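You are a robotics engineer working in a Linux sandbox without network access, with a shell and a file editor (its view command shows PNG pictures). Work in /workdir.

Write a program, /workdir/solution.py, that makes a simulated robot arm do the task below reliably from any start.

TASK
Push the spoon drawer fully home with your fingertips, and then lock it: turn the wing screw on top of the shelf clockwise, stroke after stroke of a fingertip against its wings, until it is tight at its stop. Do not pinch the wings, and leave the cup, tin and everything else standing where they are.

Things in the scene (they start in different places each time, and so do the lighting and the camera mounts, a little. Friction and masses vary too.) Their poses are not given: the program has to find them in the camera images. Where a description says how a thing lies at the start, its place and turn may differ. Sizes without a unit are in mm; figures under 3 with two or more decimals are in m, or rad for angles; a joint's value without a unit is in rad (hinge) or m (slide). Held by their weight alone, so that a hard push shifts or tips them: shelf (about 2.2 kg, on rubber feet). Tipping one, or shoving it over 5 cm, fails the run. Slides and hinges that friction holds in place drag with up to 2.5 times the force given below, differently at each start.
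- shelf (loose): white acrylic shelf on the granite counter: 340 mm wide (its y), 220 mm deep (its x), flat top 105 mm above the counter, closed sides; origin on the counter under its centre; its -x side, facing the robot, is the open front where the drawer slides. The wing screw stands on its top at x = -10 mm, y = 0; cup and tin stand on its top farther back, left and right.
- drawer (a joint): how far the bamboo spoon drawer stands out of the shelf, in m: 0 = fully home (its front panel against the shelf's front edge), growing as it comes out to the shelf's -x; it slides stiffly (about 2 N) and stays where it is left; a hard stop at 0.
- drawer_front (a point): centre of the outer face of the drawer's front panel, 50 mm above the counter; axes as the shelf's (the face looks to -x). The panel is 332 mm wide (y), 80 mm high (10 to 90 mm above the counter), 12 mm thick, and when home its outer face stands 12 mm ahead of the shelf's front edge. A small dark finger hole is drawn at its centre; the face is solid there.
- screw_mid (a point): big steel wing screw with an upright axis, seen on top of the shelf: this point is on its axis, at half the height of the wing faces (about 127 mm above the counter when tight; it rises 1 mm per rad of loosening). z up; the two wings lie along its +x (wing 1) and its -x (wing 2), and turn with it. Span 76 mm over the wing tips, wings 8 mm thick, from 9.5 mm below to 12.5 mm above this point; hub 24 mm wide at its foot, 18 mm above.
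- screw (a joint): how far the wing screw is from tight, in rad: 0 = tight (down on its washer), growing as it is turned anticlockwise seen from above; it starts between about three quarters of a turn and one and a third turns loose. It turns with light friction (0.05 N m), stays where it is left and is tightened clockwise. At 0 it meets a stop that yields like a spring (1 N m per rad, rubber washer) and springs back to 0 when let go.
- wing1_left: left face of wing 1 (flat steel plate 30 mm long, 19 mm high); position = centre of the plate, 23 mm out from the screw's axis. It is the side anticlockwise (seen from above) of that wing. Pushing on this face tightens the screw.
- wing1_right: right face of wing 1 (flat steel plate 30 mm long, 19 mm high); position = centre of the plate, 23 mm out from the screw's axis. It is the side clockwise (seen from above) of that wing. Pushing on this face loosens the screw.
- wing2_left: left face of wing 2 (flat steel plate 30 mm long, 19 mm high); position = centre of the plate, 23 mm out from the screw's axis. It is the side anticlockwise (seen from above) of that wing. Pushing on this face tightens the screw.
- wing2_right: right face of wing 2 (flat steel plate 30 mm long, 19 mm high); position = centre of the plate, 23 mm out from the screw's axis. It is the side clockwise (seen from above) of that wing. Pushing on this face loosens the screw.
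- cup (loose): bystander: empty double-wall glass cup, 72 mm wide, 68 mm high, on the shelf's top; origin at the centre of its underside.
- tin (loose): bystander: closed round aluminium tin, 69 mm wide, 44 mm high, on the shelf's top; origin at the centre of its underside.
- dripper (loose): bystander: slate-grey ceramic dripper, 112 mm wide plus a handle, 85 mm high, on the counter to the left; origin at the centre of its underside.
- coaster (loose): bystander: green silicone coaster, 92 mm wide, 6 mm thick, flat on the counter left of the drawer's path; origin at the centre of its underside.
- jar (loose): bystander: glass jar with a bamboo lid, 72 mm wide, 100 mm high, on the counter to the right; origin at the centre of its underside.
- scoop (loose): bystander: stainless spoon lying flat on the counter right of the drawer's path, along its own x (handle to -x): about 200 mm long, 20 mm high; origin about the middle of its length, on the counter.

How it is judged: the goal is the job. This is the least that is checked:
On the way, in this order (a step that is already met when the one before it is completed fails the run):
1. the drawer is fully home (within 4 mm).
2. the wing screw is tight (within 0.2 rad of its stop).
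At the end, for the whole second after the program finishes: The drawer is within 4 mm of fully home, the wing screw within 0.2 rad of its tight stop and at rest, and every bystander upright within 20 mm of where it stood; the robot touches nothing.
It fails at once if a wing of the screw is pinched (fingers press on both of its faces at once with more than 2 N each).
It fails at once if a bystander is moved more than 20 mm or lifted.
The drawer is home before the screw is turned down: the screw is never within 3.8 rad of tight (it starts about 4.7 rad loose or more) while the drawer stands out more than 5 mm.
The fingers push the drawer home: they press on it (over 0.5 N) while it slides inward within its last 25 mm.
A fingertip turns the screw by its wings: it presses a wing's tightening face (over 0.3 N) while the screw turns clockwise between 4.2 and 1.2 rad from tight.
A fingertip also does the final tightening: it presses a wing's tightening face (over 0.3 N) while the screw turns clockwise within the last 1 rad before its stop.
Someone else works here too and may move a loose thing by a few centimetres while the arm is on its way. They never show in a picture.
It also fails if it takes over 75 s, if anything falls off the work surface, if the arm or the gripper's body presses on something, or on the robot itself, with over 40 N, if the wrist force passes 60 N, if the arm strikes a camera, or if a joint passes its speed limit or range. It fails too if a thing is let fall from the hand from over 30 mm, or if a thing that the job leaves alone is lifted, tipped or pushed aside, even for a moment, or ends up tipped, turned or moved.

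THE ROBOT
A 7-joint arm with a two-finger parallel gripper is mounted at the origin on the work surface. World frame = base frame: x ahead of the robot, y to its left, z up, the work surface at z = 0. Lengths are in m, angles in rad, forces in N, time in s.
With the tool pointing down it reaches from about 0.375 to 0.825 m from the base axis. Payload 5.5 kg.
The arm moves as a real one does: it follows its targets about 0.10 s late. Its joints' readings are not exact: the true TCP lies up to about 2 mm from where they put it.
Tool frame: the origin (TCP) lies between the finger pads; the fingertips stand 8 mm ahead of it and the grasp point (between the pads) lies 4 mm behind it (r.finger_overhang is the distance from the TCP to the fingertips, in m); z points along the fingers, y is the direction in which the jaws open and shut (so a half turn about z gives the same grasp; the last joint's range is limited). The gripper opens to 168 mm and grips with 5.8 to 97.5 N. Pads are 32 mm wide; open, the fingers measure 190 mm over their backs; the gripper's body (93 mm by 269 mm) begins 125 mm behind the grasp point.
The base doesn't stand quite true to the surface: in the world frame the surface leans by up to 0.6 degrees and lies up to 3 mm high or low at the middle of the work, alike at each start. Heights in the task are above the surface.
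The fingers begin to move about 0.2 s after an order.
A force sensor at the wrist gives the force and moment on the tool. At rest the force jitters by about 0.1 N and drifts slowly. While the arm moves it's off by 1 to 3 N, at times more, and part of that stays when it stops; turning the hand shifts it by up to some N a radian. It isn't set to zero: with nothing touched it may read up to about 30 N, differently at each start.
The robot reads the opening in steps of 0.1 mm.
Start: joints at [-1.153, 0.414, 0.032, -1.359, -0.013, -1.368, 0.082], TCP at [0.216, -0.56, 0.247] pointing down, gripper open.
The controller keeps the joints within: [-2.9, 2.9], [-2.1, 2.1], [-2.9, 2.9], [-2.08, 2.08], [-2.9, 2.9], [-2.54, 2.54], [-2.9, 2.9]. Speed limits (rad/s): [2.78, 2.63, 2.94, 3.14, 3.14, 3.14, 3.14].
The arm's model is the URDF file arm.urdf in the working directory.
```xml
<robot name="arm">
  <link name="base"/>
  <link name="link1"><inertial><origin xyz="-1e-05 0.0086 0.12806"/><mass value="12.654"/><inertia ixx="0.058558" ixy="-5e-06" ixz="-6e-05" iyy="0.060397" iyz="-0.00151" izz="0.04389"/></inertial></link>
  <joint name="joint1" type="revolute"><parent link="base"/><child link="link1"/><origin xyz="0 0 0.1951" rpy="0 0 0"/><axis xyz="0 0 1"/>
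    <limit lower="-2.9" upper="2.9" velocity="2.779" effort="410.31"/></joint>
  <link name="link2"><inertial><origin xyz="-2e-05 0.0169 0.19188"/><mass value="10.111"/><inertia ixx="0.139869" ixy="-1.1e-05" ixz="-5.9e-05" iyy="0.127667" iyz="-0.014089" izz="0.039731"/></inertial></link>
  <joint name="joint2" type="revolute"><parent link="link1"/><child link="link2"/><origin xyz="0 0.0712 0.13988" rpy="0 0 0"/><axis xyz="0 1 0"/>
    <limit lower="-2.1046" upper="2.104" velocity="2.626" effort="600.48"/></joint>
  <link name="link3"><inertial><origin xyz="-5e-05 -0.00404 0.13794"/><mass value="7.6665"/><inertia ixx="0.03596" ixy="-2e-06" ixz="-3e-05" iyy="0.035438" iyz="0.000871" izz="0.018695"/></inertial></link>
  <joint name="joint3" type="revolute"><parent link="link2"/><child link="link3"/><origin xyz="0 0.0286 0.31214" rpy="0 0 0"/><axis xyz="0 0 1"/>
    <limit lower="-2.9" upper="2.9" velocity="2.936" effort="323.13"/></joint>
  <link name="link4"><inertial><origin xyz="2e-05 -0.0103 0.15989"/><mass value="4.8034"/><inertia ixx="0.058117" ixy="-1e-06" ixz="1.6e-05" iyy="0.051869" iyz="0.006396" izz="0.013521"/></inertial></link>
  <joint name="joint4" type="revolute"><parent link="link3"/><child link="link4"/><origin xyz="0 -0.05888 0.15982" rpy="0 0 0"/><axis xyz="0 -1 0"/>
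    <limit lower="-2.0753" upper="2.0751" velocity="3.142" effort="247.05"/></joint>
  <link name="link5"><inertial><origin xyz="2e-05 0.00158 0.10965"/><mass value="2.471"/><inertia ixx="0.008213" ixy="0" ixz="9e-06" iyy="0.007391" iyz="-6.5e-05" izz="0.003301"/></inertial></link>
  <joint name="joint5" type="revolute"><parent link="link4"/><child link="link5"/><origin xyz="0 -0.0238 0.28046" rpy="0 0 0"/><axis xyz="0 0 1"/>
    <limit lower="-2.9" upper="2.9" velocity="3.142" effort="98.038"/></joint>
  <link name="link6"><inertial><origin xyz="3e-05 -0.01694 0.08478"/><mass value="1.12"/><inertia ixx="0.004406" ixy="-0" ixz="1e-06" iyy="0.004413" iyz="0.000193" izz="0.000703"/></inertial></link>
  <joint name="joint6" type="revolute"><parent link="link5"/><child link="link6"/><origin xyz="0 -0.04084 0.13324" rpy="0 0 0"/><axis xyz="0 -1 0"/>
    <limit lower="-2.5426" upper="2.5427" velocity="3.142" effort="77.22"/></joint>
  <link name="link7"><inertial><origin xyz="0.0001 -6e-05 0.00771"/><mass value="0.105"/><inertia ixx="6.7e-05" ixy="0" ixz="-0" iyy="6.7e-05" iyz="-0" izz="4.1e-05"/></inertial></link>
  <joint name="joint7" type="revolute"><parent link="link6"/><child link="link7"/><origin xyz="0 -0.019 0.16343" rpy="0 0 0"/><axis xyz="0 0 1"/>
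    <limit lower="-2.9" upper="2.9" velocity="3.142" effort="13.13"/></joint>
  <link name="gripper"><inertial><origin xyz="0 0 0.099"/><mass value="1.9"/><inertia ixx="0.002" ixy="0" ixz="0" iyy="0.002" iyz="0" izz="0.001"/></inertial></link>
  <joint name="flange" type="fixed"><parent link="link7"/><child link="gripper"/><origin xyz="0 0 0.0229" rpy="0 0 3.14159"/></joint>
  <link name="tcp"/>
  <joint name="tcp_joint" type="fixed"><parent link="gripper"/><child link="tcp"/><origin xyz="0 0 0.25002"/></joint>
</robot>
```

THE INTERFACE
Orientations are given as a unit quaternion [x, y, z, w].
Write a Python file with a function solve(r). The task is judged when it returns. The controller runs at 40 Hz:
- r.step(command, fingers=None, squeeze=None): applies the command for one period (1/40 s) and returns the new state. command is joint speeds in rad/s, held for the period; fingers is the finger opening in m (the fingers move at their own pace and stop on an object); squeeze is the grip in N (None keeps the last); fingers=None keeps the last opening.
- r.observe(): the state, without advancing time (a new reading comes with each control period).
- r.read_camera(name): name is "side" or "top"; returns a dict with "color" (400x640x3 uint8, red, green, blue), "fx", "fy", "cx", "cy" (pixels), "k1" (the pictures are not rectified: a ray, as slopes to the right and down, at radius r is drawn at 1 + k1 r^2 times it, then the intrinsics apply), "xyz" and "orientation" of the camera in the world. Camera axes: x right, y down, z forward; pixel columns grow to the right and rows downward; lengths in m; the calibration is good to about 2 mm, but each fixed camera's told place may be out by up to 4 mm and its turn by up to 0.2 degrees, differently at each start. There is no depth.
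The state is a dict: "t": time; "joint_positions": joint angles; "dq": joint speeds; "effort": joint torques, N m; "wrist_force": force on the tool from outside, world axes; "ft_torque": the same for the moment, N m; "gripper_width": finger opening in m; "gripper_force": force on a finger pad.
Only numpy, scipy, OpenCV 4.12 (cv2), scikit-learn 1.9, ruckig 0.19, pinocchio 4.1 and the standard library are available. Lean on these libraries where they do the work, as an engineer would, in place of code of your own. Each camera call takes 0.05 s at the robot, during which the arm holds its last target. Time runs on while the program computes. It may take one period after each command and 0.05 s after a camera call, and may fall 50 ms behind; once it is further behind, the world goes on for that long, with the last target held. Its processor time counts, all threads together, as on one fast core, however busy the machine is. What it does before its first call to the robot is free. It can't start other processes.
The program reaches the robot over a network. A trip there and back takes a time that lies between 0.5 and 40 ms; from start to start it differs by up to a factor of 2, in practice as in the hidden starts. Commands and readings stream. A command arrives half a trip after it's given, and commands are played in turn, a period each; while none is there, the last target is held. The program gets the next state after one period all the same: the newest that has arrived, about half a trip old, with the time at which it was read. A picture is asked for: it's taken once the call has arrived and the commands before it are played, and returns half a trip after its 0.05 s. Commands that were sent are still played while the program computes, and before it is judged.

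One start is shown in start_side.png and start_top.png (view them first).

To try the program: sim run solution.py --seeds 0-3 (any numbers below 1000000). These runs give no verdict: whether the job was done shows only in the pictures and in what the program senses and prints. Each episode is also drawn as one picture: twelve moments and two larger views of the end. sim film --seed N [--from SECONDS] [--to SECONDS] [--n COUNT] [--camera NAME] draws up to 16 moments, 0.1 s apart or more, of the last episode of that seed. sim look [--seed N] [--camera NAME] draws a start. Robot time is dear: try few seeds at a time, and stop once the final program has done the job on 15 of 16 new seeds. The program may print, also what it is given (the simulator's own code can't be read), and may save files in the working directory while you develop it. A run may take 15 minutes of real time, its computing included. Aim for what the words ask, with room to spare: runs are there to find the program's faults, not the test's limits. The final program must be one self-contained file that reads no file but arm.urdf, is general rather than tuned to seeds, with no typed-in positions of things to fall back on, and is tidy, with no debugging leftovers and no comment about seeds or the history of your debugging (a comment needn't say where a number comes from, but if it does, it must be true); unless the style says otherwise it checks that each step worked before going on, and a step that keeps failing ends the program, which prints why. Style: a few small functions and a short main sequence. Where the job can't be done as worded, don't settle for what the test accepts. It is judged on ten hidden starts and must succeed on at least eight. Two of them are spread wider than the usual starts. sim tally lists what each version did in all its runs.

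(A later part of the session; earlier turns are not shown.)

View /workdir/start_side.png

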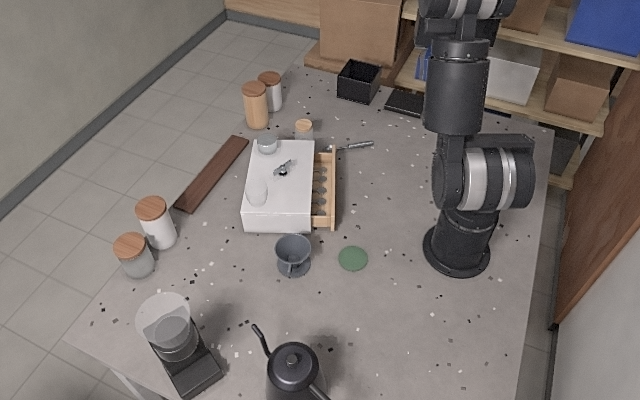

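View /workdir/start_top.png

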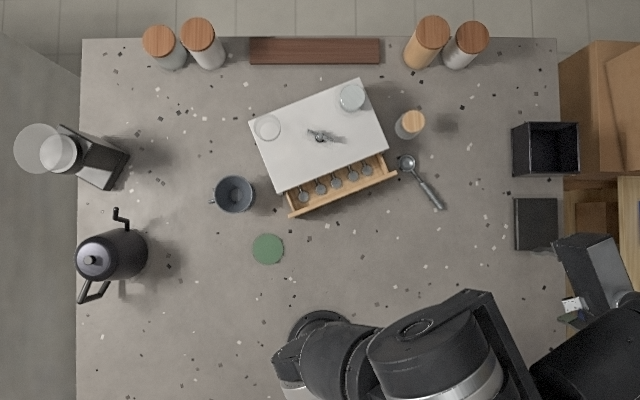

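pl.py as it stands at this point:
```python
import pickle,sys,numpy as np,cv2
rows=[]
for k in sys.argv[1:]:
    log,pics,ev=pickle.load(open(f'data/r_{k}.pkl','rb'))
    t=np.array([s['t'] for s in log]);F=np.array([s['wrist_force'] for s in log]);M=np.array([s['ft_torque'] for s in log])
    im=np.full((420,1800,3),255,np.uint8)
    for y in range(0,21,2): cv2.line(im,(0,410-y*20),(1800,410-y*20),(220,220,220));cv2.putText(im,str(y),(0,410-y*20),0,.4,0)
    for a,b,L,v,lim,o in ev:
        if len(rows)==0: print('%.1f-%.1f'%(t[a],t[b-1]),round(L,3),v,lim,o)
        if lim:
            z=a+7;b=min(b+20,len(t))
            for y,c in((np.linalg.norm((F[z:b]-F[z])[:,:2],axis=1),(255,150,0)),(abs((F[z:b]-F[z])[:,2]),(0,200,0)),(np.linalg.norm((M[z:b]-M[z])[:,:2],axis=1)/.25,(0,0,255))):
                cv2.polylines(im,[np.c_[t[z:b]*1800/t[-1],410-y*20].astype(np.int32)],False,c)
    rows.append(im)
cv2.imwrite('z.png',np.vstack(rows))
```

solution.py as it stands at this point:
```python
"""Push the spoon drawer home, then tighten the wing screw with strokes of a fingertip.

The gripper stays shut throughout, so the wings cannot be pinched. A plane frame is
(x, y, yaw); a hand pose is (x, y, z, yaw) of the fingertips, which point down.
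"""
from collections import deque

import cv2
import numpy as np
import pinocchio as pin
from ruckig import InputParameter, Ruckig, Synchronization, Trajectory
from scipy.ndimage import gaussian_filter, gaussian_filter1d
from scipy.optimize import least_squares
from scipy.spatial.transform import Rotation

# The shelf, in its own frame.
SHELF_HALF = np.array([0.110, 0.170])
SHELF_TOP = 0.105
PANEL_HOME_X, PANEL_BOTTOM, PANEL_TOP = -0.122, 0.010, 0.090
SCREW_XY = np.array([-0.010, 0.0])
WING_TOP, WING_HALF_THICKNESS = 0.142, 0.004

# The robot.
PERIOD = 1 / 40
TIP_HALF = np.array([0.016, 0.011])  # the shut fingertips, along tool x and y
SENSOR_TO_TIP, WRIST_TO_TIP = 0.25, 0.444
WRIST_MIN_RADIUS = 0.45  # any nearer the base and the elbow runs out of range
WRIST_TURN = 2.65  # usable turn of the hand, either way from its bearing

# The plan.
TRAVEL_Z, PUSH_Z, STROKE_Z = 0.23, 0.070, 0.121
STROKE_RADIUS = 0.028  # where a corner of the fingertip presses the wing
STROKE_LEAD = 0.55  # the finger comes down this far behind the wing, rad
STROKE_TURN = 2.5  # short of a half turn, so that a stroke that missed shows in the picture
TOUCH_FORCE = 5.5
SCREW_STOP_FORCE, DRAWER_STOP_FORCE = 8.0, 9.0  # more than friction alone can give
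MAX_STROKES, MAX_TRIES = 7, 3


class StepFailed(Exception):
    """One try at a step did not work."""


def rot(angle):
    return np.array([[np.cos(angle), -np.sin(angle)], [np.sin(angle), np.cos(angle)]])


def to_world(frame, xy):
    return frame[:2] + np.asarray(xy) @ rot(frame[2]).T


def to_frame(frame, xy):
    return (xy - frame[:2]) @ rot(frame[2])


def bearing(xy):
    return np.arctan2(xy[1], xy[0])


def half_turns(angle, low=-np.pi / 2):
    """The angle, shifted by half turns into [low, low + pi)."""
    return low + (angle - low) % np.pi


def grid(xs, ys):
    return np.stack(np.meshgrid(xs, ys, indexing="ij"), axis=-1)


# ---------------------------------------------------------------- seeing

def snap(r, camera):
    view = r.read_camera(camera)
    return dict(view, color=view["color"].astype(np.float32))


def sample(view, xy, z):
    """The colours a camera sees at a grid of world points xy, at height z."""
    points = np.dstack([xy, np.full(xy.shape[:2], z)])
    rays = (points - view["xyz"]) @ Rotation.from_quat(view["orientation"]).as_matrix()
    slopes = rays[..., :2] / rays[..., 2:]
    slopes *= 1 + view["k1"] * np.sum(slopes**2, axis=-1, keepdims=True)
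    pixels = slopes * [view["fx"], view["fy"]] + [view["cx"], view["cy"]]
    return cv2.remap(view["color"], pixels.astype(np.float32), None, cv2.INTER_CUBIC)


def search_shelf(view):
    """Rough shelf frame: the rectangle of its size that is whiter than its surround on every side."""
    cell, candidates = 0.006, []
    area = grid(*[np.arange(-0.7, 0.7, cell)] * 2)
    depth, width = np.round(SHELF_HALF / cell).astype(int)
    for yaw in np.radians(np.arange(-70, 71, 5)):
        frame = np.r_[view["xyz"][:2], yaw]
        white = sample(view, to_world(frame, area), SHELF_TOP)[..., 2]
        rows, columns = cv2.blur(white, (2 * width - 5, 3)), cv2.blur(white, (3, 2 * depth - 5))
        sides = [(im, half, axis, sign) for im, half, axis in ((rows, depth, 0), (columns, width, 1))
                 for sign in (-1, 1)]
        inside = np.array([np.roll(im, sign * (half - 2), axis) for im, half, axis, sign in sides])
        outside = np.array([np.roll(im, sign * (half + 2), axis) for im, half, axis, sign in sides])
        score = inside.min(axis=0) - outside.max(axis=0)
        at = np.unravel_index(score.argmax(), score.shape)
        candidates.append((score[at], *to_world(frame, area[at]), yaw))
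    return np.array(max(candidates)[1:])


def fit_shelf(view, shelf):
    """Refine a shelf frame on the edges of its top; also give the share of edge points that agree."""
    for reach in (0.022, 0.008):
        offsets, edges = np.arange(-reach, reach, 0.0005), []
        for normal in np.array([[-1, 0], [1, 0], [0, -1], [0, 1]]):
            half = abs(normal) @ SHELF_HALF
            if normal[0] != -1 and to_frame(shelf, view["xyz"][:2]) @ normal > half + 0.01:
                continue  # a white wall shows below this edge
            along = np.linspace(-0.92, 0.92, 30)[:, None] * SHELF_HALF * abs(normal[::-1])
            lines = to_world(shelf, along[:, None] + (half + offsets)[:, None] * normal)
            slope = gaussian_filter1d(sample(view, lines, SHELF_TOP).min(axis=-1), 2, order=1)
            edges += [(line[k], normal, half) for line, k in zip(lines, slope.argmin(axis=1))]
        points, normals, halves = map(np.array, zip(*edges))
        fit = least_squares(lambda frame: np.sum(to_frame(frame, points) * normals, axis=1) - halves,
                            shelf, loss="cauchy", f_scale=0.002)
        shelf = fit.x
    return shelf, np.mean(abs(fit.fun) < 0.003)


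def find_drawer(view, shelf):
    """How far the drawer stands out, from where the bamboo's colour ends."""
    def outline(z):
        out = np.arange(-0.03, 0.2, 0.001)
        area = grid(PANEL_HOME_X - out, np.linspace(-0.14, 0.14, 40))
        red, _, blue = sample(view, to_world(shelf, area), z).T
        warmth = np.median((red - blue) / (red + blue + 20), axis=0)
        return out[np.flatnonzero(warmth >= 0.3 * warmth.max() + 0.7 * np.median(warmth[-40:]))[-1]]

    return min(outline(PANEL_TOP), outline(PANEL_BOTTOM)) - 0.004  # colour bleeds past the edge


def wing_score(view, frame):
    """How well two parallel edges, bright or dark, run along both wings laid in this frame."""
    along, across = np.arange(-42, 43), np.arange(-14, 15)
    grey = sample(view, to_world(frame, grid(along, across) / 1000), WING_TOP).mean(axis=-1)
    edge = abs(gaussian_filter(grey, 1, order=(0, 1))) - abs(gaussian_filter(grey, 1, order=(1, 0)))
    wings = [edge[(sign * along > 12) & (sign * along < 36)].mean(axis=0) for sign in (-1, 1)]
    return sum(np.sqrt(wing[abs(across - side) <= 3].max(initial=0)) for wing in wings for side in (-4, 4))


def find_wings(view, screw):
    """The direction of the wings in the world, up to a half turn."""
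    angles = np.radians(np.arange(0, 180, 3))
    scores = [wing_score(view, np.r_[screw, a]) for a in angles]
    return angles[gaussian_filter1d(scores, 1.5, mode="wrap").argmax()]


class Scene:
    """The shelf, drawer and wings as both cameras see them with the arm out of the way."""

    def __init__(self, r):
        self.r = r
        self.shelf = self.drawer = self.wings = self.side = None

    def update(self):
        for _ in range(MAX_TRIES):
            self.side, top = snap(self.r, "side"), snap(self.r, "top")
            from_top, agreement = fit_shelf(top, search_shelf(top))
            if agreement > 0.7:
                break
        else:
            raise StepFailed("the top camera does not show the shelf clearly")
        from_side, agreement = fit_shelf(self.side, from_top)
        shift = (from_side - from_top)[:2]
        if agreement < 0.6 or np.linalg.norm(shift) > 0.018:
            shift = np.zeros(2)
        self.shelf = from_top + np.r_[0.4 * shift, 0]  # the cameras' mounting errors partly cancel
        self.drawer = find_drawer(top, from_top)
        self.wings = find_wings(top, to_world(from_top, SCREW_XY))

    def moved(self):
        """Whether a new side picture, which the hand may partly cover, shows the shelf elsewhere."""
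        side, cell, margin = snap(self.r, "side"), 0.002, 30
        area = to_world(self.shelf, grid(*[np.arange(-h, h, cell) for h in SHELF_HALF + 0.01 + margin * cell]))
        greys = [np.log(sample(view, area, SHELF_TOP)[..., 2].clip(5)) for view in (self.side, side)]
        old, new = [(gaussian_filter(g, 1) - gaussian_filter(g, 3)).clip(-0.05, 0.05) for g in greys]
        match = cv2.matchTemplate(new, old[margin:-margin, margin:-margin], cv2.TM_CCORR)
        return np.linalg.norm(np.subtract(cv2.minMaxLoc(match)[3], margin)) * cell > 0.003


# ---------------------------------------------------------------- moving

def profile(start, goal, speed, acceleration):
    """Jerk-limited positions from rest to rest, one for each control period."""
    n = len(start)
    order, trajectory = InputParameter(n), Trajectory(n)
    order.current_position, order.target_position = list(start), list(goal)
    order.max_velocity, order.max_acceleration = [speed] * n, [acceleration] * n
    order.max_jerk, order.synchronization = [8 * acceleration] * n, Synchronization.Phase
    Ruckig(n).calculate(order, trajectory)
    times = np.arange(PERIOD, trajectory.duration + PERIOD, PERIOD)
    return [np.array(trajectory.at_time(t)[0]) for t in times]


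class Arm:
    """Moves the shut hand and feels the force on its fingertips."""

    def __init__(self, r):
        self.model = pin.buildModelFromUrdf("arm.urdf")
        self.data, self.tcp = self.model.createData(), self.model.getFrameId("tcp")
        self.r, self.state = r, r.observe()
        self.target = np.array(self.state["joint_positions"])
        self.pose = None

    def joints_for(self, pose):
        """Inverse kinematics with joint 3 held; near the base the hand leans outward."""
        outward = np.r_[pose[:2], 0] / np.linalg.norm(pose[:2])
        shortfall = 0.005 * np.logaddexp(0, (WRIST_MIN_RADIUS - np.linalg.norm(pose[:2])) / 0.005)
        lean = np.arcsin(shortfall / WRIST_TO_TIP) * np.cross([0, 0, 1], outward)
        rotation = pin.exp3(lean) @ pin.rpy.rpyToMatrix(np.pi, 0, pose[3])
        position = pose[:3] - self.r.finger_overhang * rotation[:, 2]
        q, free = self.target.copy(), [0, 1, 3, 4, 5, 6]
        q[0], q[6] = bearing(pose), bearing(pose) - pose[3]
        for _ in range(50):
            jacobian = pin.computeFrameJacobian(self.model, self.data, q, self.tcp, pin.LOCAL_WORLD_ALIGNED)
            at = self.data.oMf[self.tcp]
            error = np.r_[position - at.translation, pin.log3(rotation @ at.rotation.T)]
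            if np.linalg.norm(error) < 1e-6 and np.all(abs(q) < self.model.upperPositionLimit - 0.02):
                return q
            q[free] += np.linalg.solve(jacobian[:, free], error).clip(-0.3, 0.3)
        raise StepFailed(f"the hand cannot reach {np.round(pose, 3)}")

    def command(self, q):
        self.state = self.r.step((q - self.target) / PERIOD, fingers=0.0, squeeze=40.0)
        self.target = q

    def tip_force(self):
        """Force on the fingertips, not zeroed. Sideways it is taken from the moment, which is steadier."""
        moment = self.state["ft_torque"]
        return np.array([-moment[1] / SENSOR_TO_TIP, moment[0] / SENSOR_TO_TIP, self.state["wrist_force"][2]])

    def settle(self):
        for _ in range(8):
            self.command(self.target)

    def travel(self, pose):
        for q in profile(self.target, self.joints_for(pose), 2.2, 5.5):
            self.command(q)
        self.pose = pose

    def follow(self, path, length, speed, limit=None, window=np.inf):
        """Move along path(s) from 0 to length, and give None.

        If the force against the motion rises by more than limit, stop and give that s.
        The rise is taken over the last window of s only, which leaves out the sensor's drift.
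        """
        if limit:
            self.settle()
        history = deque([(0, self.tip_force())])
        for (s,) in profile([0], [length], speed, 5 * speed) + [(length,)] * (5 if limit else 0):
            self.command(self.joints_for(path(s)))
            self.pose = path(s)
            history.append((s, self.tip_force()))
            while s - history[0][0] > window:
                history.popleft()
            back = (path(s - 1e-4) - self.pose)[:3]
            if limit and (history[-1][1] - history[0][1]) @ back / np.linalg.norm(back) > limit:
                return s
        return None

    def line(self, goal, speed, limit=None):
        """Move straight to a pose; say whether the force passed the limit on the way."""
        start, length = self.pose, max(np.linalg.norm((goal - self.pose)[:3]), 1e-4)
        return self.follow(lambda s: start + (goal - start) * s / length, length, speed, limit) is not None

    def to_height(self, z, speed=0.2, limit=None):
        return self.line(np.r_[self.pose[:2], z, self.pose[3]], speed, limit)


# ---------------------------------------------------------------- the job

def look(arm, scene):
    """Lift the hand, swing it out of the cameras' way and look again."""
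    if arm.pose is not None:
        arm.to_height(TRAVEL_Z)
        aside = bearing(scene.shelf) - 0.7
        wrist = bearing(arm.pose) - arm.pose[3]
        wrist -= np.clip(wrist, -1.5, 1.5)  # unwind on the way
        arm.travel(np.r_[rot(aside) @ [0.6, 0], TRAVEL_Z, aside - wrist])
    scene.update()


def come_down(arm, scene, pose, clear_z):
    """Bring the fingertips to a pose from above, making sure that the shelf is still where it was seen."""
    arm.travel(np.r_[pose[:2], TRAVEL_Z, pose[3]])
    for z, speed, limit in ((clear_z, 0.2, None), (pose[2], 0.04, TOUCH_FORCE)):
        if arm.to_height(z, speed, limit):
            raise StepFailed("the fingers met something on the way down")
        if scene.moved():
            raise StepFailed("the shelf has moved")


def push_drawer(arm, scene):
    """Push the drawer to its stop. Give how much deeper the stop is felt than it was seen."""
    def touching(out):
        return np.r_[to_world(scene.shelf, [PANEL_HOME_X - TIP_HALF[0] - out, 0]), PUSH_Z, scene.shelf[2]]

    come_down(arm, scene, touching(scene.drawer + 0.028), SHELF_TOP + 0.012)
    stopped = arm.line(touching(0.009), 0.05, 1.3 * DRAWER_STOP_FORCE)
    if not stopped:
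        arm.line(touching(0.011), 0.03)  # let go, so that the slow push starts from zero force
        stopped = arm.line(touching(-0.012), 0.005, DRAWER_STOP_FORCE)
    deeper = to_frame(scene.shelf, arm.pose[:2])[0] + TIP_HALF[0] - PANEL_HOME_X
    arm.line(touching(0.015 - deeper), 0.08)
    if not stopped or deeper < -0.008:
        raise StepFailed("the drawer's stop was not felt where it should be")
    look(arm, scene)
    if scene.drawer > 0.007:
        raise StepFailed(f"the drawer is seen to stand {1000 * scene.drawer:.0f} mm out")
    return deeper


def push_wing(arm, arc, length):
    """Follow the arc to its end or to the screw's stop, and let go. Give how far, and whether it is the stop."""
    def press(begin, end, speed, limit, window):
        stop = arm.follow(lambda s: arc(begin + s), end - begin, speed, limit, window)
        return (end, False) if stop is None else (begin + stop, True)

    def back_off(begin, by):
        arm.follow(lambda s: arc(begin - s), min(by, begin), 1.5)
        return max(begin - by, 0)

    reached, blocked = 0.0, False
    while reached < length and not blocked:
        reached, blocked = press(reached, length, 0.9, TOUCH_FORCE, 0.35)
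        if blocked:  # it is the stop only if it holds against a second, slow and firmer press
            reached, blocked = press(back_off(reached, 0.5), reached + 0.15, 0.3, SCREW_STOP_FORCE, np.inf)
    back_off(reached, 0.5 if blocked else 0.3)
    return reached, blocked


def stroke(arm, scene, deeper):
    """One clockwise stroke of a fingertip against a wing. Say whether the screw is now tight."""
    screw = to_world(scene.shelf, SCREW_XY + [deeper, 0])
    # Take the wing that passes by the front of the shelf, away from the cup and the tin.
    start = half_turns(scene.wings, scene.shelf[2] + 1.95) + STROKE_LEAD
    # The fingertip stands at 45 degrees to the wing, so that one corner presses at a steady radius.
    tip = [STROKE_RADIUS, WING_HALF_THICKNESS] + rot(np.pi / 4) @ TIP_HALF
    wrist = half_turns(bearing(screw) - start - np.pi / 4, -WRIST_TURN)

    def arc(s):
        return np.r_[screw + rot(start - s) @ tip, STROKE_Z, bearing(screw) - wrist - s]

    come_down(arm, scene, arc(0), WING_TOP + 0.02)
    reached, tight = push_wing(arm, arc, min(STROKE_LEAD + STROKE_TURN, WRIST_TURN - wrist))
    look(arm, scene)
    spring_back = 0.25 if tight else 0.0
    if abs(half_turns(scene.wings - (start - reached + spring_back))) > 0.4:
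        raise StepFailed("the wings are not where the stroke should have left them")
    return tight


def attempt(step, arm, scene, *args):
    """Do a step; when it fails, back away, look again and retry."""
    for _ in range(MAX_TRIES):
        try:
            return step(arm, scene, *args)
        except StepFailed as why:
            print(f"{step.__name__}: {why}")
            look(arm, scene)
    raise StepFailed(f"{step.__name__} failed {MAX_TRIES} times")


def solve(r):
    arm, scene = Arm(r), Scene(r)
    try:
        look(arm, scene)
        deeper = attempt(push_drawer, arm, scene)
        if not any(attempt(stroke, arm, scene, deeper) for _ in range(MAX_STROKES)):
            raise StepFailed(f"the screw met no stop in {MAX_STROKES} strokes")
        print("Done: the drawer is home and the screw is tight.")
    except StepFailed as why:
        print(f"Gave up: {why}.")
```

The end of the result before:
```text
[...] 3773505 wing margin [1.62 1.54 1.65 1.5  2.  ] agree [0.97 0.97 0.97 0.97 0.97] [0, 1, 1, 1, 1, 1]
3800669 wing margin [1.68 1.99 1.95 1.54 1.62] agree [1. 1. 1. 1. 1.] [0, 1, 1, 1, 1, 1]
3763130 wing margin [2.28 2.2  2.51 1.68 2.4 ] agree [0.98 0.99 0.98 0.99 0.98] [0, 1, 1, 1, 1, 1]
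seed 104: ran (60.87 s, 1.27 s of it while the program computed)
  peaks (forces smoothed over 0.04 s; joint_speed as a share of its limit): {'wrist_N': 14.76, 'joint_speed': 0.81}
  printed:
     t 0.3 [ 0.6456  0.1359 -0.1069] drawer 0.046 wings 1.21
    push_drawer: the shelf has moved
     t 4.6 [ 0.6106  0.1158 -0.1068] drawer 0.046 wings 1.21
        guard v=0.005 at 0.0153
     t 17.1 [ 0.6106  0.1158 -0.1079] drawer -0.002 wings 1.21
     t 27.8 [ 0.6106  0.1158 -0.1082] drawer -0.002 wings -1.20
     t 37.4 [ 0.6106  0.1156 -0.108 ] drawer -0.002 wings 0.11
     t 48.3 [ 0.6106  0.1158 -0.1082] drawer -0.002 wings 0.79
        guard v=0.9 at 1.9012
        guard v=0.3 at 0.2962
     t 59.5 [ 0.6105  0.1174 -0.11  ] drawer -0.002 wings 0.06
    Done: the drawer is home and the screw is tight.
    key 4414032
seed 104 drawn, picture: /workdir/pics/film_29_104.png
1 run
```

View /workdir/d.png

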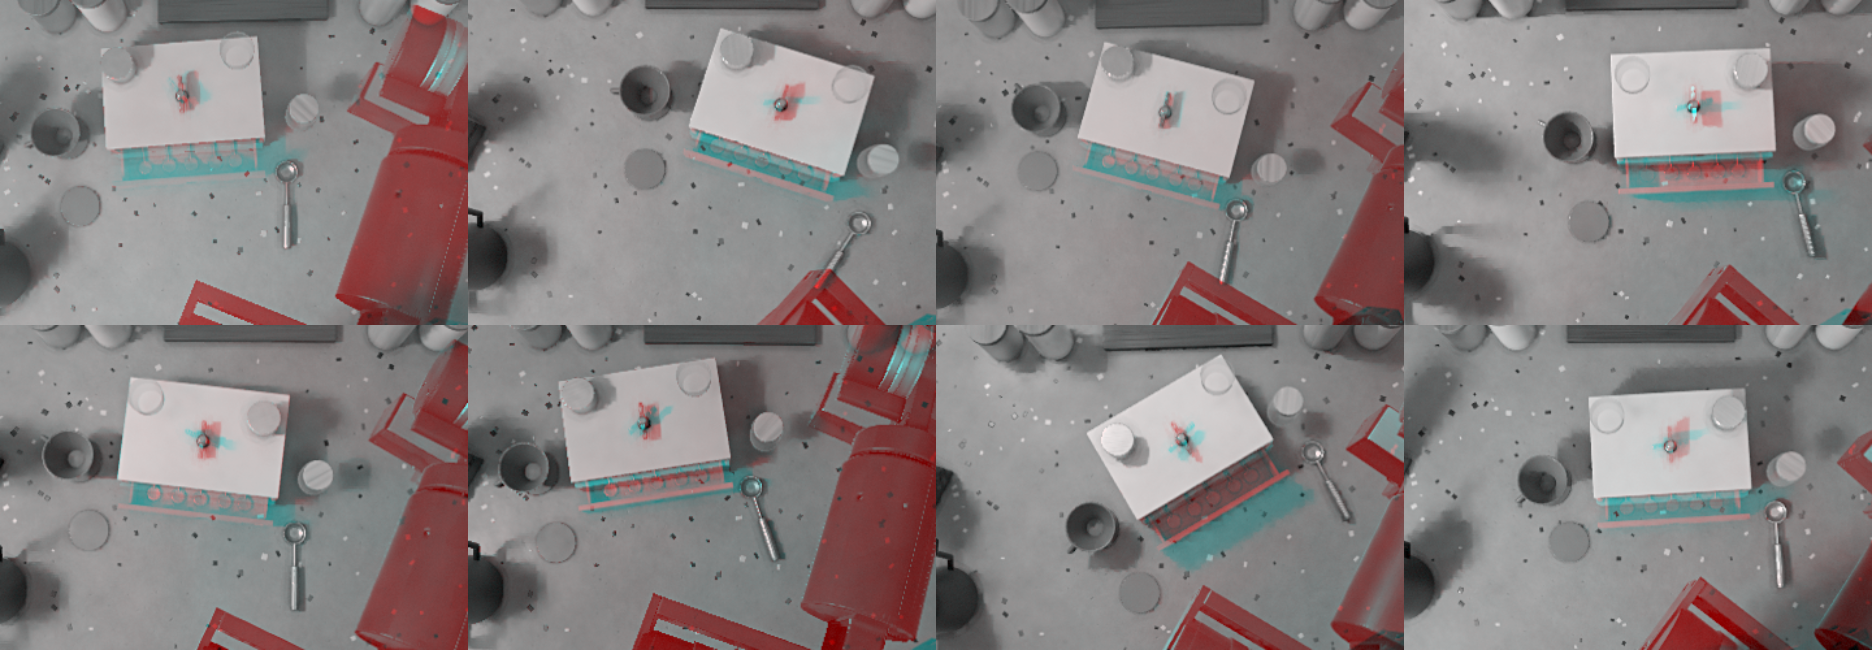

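```bash
cd /workdir; python3 pl.py 4064032 4414032 3883210 >/dev/null; cat > w.py <<'E'
import pickle,glob
from solution import *
import solution
V=[]
for f in sorted(glob.glob('data/r_*.pkl')):
    for _,n,v in pickle.load(open(f,'rb'))[1]:
        if n=='top':
            v=dict(v,color=v['color'].astype(np.float32));V.append((v,to_world(fit_shelf(v,search_shelf(v))[0],SCREW_XY)))
A=np.radians(np.arange(0,180,3));R=[]
for v,c in V:
    s=gaussian_filter1d([wing_score(v,np.r_[c,a]) for a in A],1.5,mode='wrap');k=s.argmax();z=np.roll(s,-k)[8:-8];R.append((s.max()/z.max(),A[k],z.argmax()*3+24))
o=np.argsort([r[0] for r in R])[:6];T=[];print(len(V))
for i in o:
    print(R[i]);ax=np.arange(-.06,.06,.0004)
    im=sample(V[i][0],to_world(np.r_[V[i][1],R[i][1]],grid(ax,ax)),.142).clip(0,255).astype(np.uint8)[...,::-1].copy();cv2.rectangle(im,(135,50),(165,250),(0,0,255));T.append(im)
cv2.imwrite('d.png',np.hstack(T))
E
python3 w.py
```

View /workdir/z.png

View /workdir/d.png

```text
89
(np.float32(1.1631331), np.float64(1.8325957145940461), np.int64(24))
(np.float32(1.267161), np.float64(0.9424777960769379), np.int64(24))
(np.float32(1.3530658), np.float64(0.20943951023931956), np.int64(24))
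(np.float32(1.3979485), np.float64(0.3665191429188092), np.int64(153))
(np.float32(1.4064158), np.float64(0.4188790204786391), np.int64(153))
(np.float32(1.4204328), np.float64(0.05235987755982989), np.int64(24))
```

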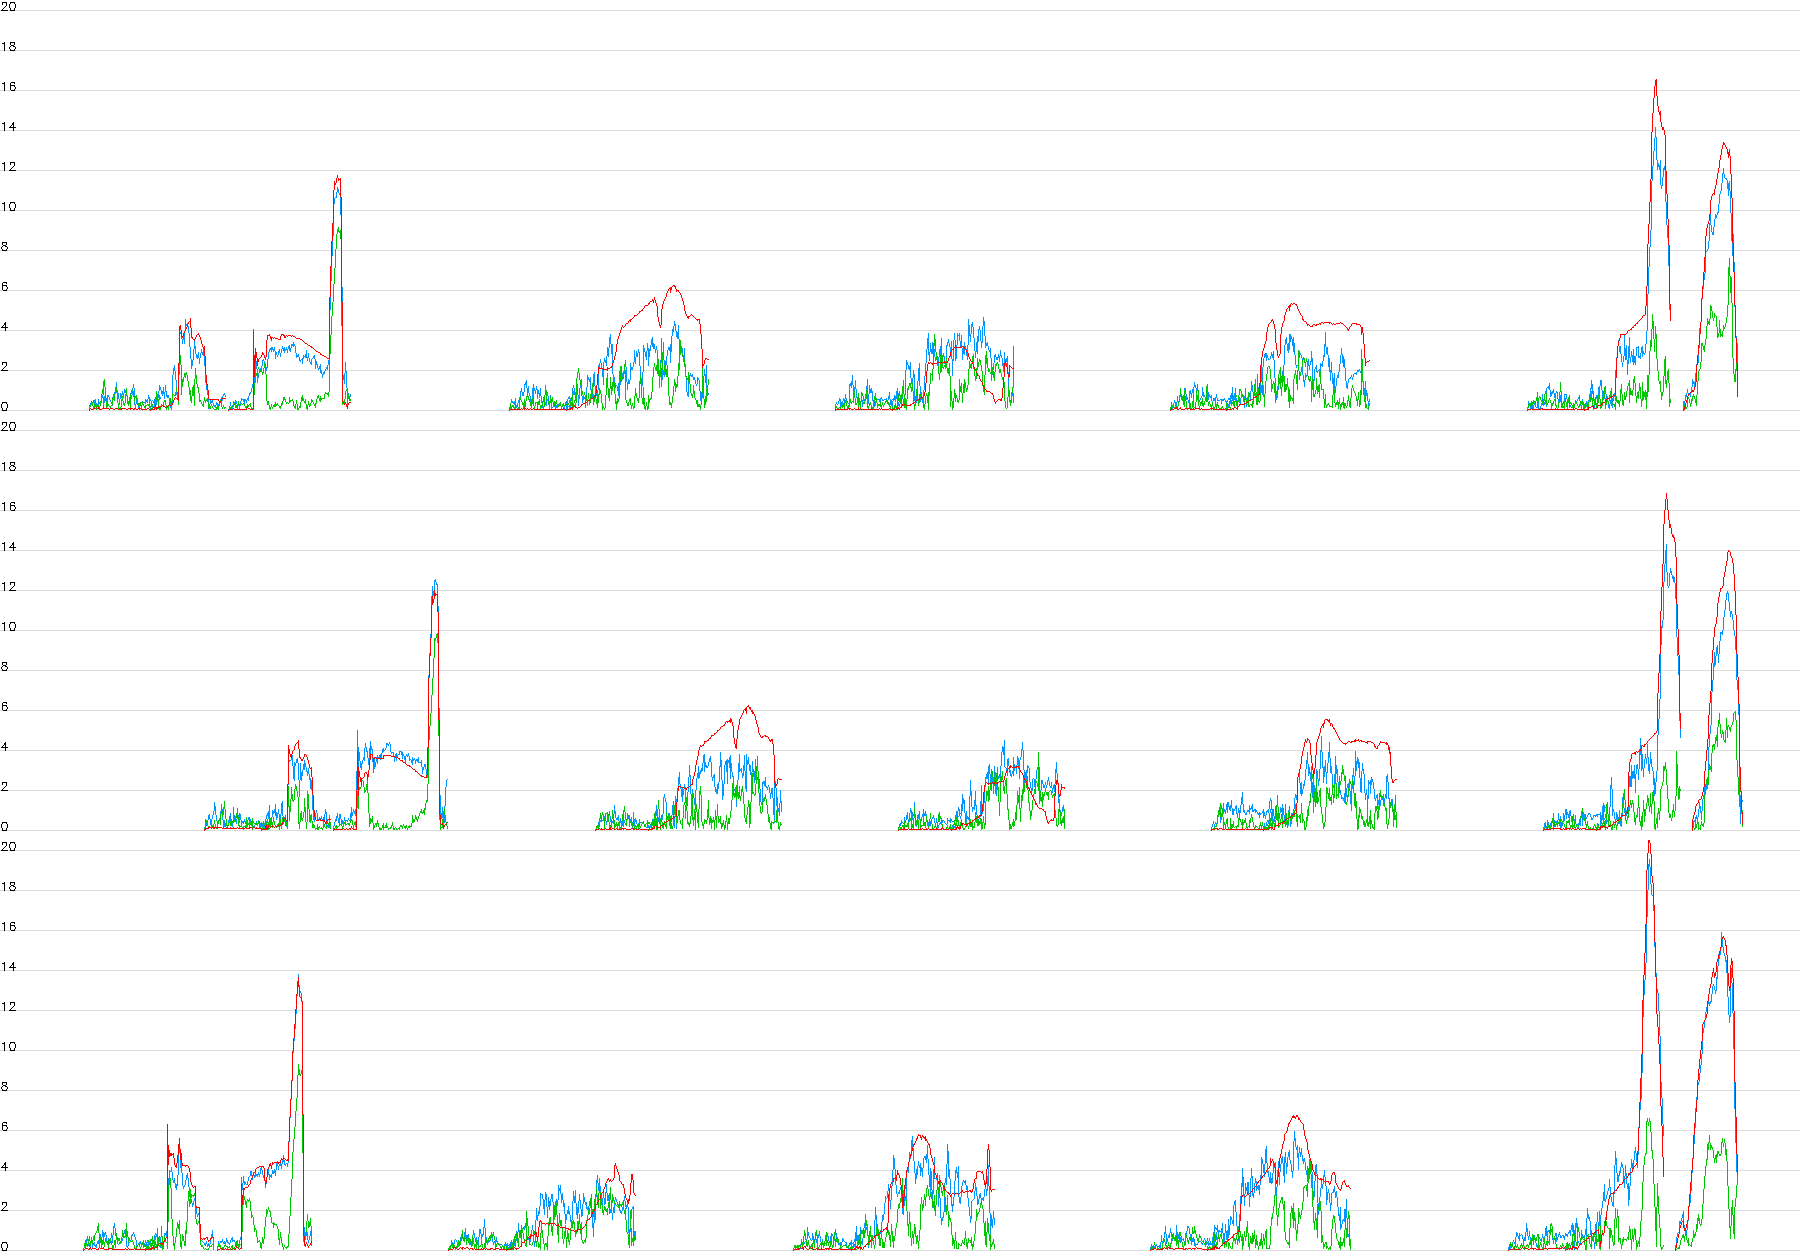

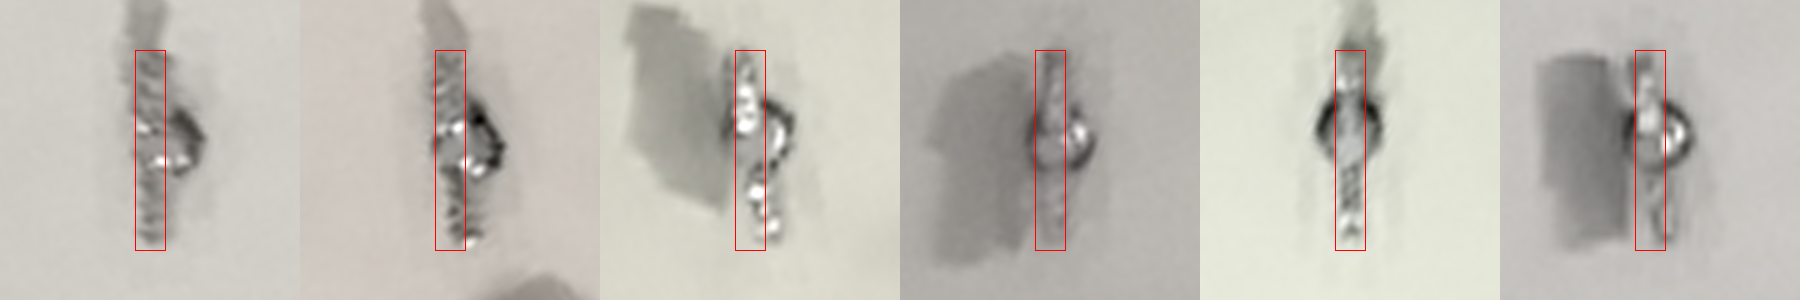

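```bash
cd /workdir; sim run solution.py --seeds 5000-5007 | tee b.log; python3 - <<'E'
import cv2,numpy as np
T=[cv2.resize(cv2.imread(l.split()[-1])[720:960,130:470],None,fx=1.4,fy=1.4,interpolation=cv2.INTER_CUBIC) for l in open('b.log') if 'picture:' in l]
cv2.imwrite('z.png',np.vstack([np.hstack(T[i:i+4]) for i in (0,4)]))
E
sim tally; grep -n "print\|seed" solution.py
```

View /workdir/z.png

```text
seed 5000: ran (54.45 s, 0.98 s of it while the program computed)
  peaks (forces smoothed over 0.04 s; joint_speed as a share of its limit): {'wrist_N': 18.03, 'joint_speed': 0.81}
  printed:
    Done: the drawer is home and the screw is tight.
seed 5001: ran (56.3 s, 0.96 s of it while the program computed)
  peaks (forces smoothed over 0.04 s; joint_speed as a share of its limit): {'wrist_N': 13.43, 'joint_speed': 0.81}
  printed:
    Done: the drawer is home and the screw is tight.
seed 5002: ran (44.76 s, 0.76 s of it while the program computed)
  peaks (forces smoothed over 0.04 s; joint_speed as a share of its limit): {'wrist_N': 20.02, 'joint_speed': 0.81}
  printed:
    Done: the drawer is home and the screw is tight.
seed 5003: stopped at 75.00 s: out of time (75.0 s, 1.49 s of it while the program computed)
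  peaks (forces smoothed over 0.04 s; joint_speed as a share of its limit): {'wrist_N': 15.45, 'joint_speed': 0.7}
  printed:
    stroke: the wings are not where the stroke should have left them
    stroke: the wings are not where the stroke should have left them
seed 5004: ran (46.36 s, 0.85 s of it while the program computed)
  peaks (forces smoothed over 0.04 s; joint_speed as a share of its limit): {'wrist_N': 21.58, 'joint_speed': 0.78}
  printed:
    Done: the drawer is home and the screw is tight.
seed 5005: ran (54.59 s, 0.97 s of it while the program computed)
  peaks (forces smoothed over 0.04 s; joint_speed as a share of its limit): {'wrist_N': 13.98, 'joint_speed': 0.81}
  printed:
    Done: the drawer is home and the screw is tight.
seed 5006: ran (56.19 s, 0.98 s of it while the program computed)
  peaks (forces smoothed over 0.04 s; joint_speed as a share of its limit): {'wrist_N': 14.24, 'joint_speed': 0.81}
  printed:
    Done: the drawer is home and the screw is tight.
seed 5007: ran (44.47 s, 0.8 s of it while the program computed)
  peaks (forces smoothed over 0.04 s; joint_speed as a share of its limit): {'wrist_N': 14.8, 'joint_speed': 0.7}
  printed:
    Done: the drawer is home and the screw is tight.
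seed 5000 drawn, picture: /workdir/pics/film_37_5000.png
seed 5001 drawn, picture: /workdir/pics/film_37_5001.png
seed 5002 drawn, picture: /workdir/pics/film_37_5002.png
seed 5003 drawn, picture: /workdir/pics/film_37_5003.png
seed 5004 drawn, picture: /workdir/pics/film_37_5004.png
seed 5005 drawn, picture: /workdir/pics/film_37_5005.png
seed 5006 drawn, picture: /workdir/pics/film_37_5006.png
seed 5007 drawn, picture: /workdir/pics/film_37_5007.png
8 run
version 1, grab.py: 12 runs, on seeds 0-11; peak wrist force 0 N, highest fall 0 mm, largest shift of a thing to be left alone 0 mm
version 2, probe.py: 1 runs, on seeds 0; peak wrist force 2 N, highest fall 0 mm, largest shift of a thing to be left alone 0 mm
version 3, dev.py: 2 runs, on seeds 0,10; peak wrist force 25 N, highest fall 0 mm, largest shift of a thing to be left alone 0 mm
version 4, dev.py: 5 runs, on seeds 1,6,8-9,11; peak wrist force 15 N, highest fall 0 mm, largest shift of a thing to be left alone 0 mm
version 5, dev.py: 8 runs, on seeds 100-107; peak wrist force 19 N, highest fall 0 mm, largest shift of a thing to be left alone 1 mm
version 6, inj.py: 1 runs, on seeds 104; peak wrist force 15 N, highest fall 0 mm, largest shift of a thing to be left alone 2 mm
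version 7, solution.py as it stands: 8 runs, on seeds 5000-5007; peak wrist force 22 N, highest fall 0 mm, largest shift of a thing to be left alone 0 mm
363:            print(f"{step.__name__}: {why}")
375:        print("Done: the drawer is home and the screw is tight.")
377:        print(f"Gave up: {why}.")
```

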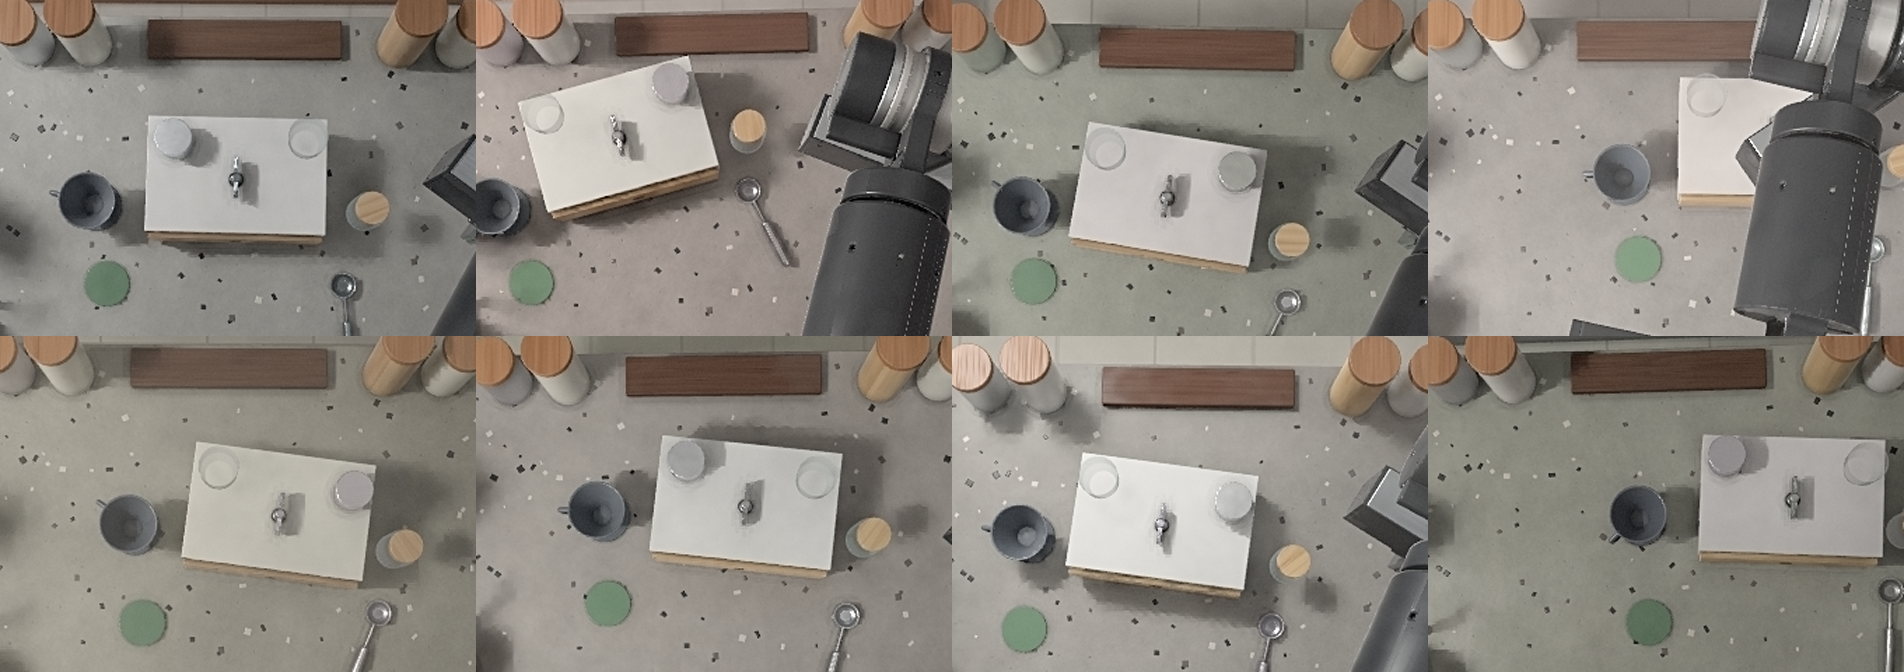

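```bash
cd /workdir; for t in 12 22 33 44 55 67; do p=$(sim film --seed 5003 --from $((t-1)) --to $t.2 --n 4 --camera top | awk '{print $NF}'); cp $p f$t.png; done; python3 - <<'E'
import cv2,numpy as np
rows=[]
for t in (12,22,33,44,55,67):
    im=cv2.imread(f'f{t}.png');print(im.shape);rows.append(im)
if rows[0].shape[0]>500:
    h,w=rows[0].shape[0]//2,rows[0].shape[1]//2
    out=np.hstack([np.vstack([cv2.resize(im[i*h+int(.15*h):i*h+int(.5*h),j*w+int(.48*w):j*w+int(.75*w)],(310,250),interpolation=cv2.INTER_CUBIC) for i in(0,1) for j in(0,1)]) for im in rows])
else: out=np.vstack(rows)
cv2.imwrite('z.png',out)
E
```

View /workdir/z.png

```text
(900, 1200, 3)
(900, 1200, 3)
(900, 1200, 3)
(900, 1200, 3)
(900, 1200, 3)
(900, 1200, 3)
```

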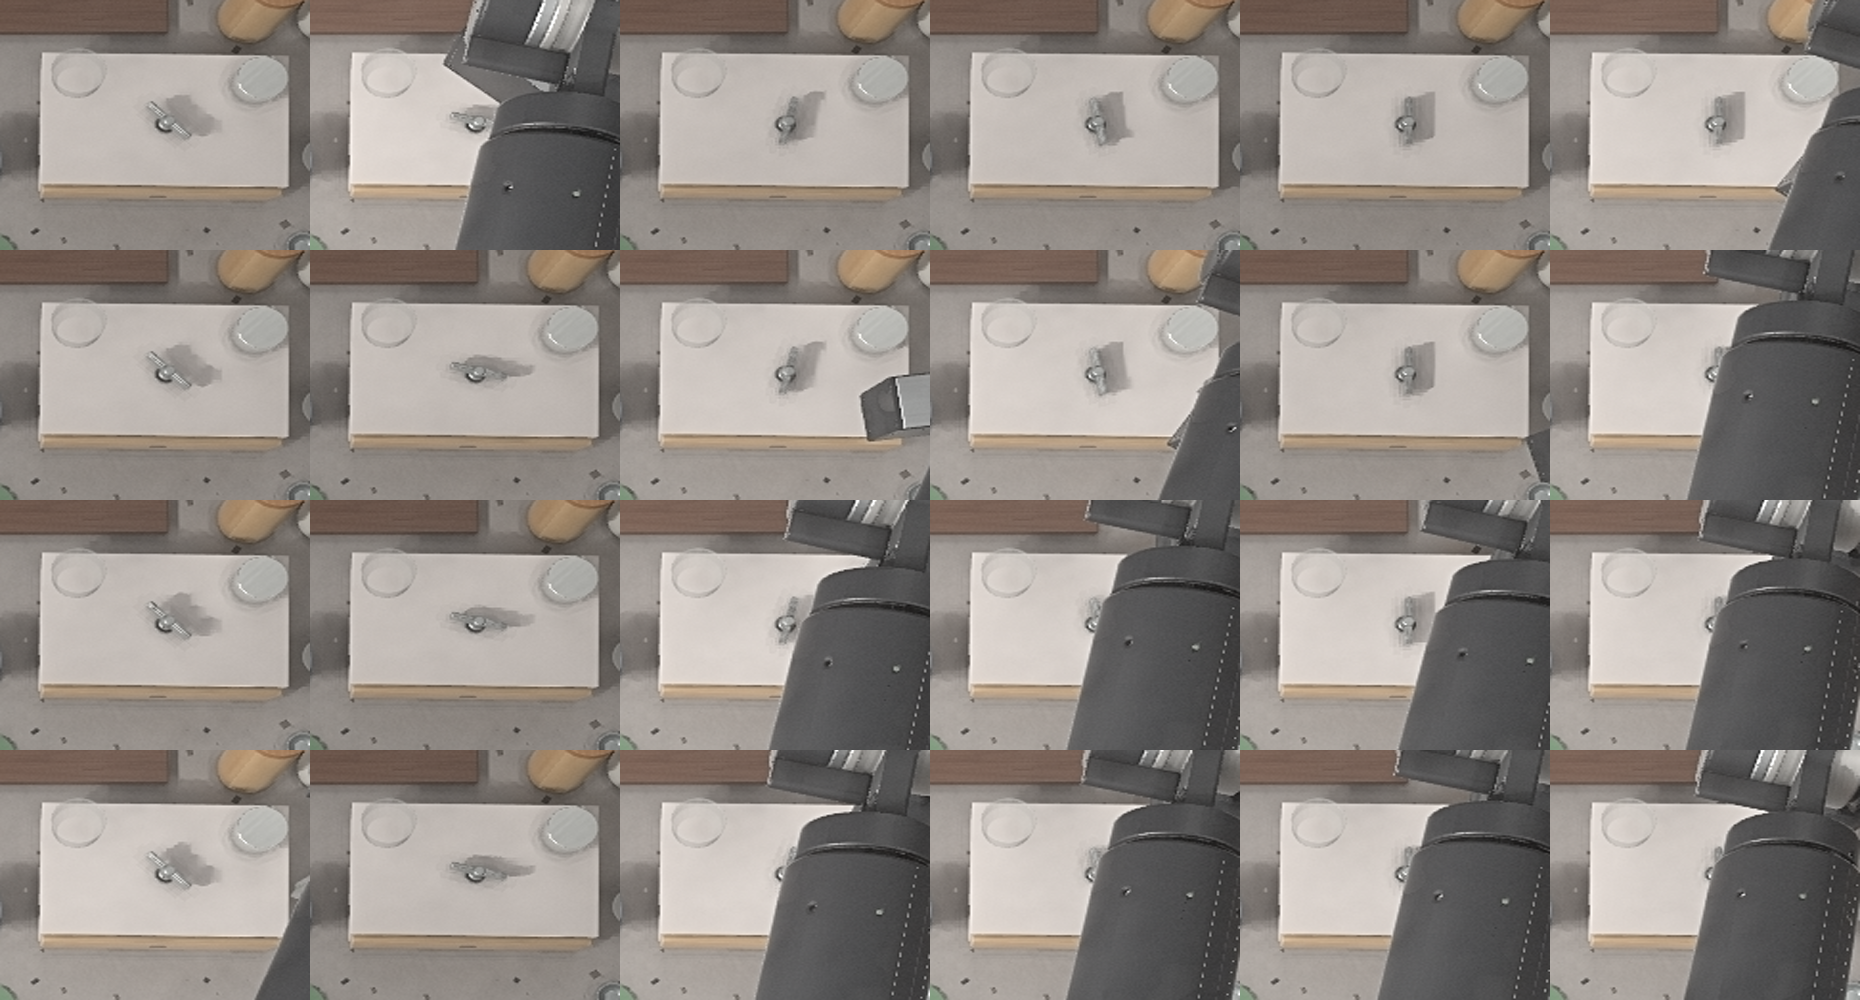

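```bash
cd /workdir; python3 - <<'E'
s=open('solution.py').read()
a='''    spring_back = 0.25 if tight else 0.0
    if abs(half_turns(scene.wings - (start - reached + spring_back))) > 0.4:
'''
assert a in s
s=s.replace(a,'''    low, high = (-0.15, 1.0) if tight else (-0.4, 0.4)  # from the stop, the wings spring back
    if not low < half_turns(scene.wings - (start - reached)) < high:
''')
open('solution.py','w').write(s)
E
sim run solution.py --seeds 5003,7000-7002 | tee b.log; python3 - <<'E'
import cv2,numpy as np
cv2.imwrite('z.png',np.hstack([cv2.resize(cv2.imread(l.split()[-1])[720:960,130:470],None,fx=1.4,fy=1.4,interpolation=cv2.INTER_CUBIC) for l in open('b.log') if 'picture:' in l]))
E
sim tally | tail -1
```

View /workdir/z.png

```text
seed 5003: ran (54.54 s, 1.05 s of it while the program computed)
  peaks (forces smoothed over 0.04 s; joint_speed as a share of its limit): {'wrist_N': 15.45, 'joint_speed': 0.7}
  printed:
    Done: the drawer is home and the screw is tight.
seed 7000: ran (55.91 s, 1.01 s of it while the program computed)
  peaks (forces smoothed over 0.04 s; joint_speed as a share of its limit): {'wrist_N': 15.65, 'joint_speed': 0.81}
  printed:
    Done: the drawer is home and the screw is tight.
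seed 7001: ran (46.17 s, 0.81 s of it while the program computed)
  peaks (forces smoothed over 0.04 s; joint_speed as a share of its limit): {'wrist_N': 14.27, 'joint_speed': 0.81}
  printed:
    Done: the drawer is home and the screw is tight.
seed 7002: ran (46.86 s, 0.83 s of it while the program computed)
  peaks (forces smoothed over 0.04 s; joint_speed as a share of its limit): {'wrist_N': 16.66, 'joint_speed': 0.81}
  printed:
    Done: the drawer is home and the screw is tight.
seed 5003 drawn, picture: /workdir/pics/film_41_5003.png
seed 7000 drawn, picture: /workdir/pics/film_41_7000.png
seed 7001 drawn, picture: /workdir/pics/film_41_7001.png
seed 7002 drawn, picture: /workdir/pics/film_41_7002.png
4 run
version 8, solution.py as it stands: 4 runs, on seeds 5003,7000-7002; peak wrist force 17 N, highest fall 0 mm, largest shift of a thing to be left alone 2 mm
```

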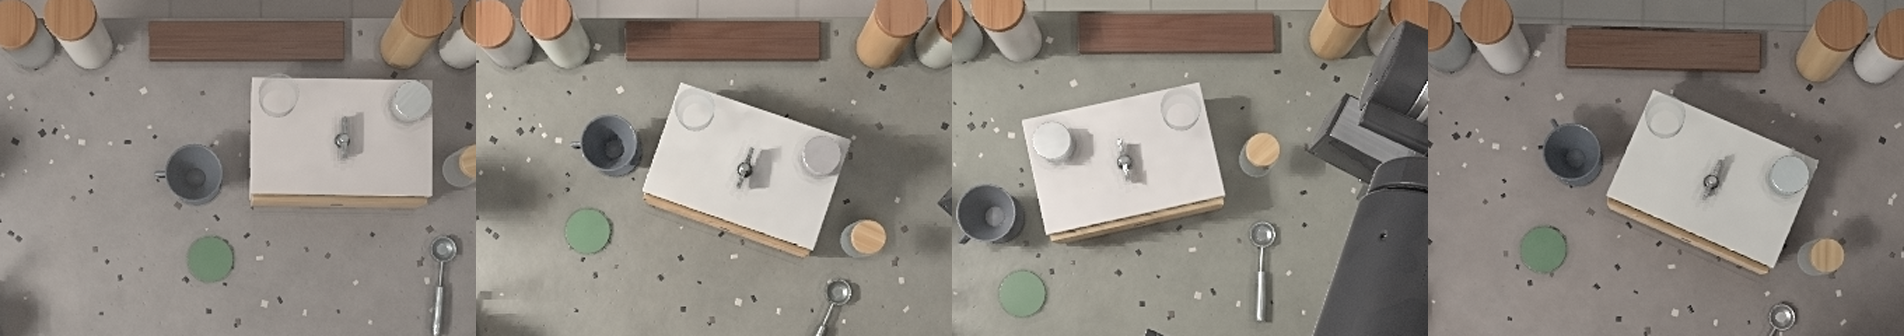

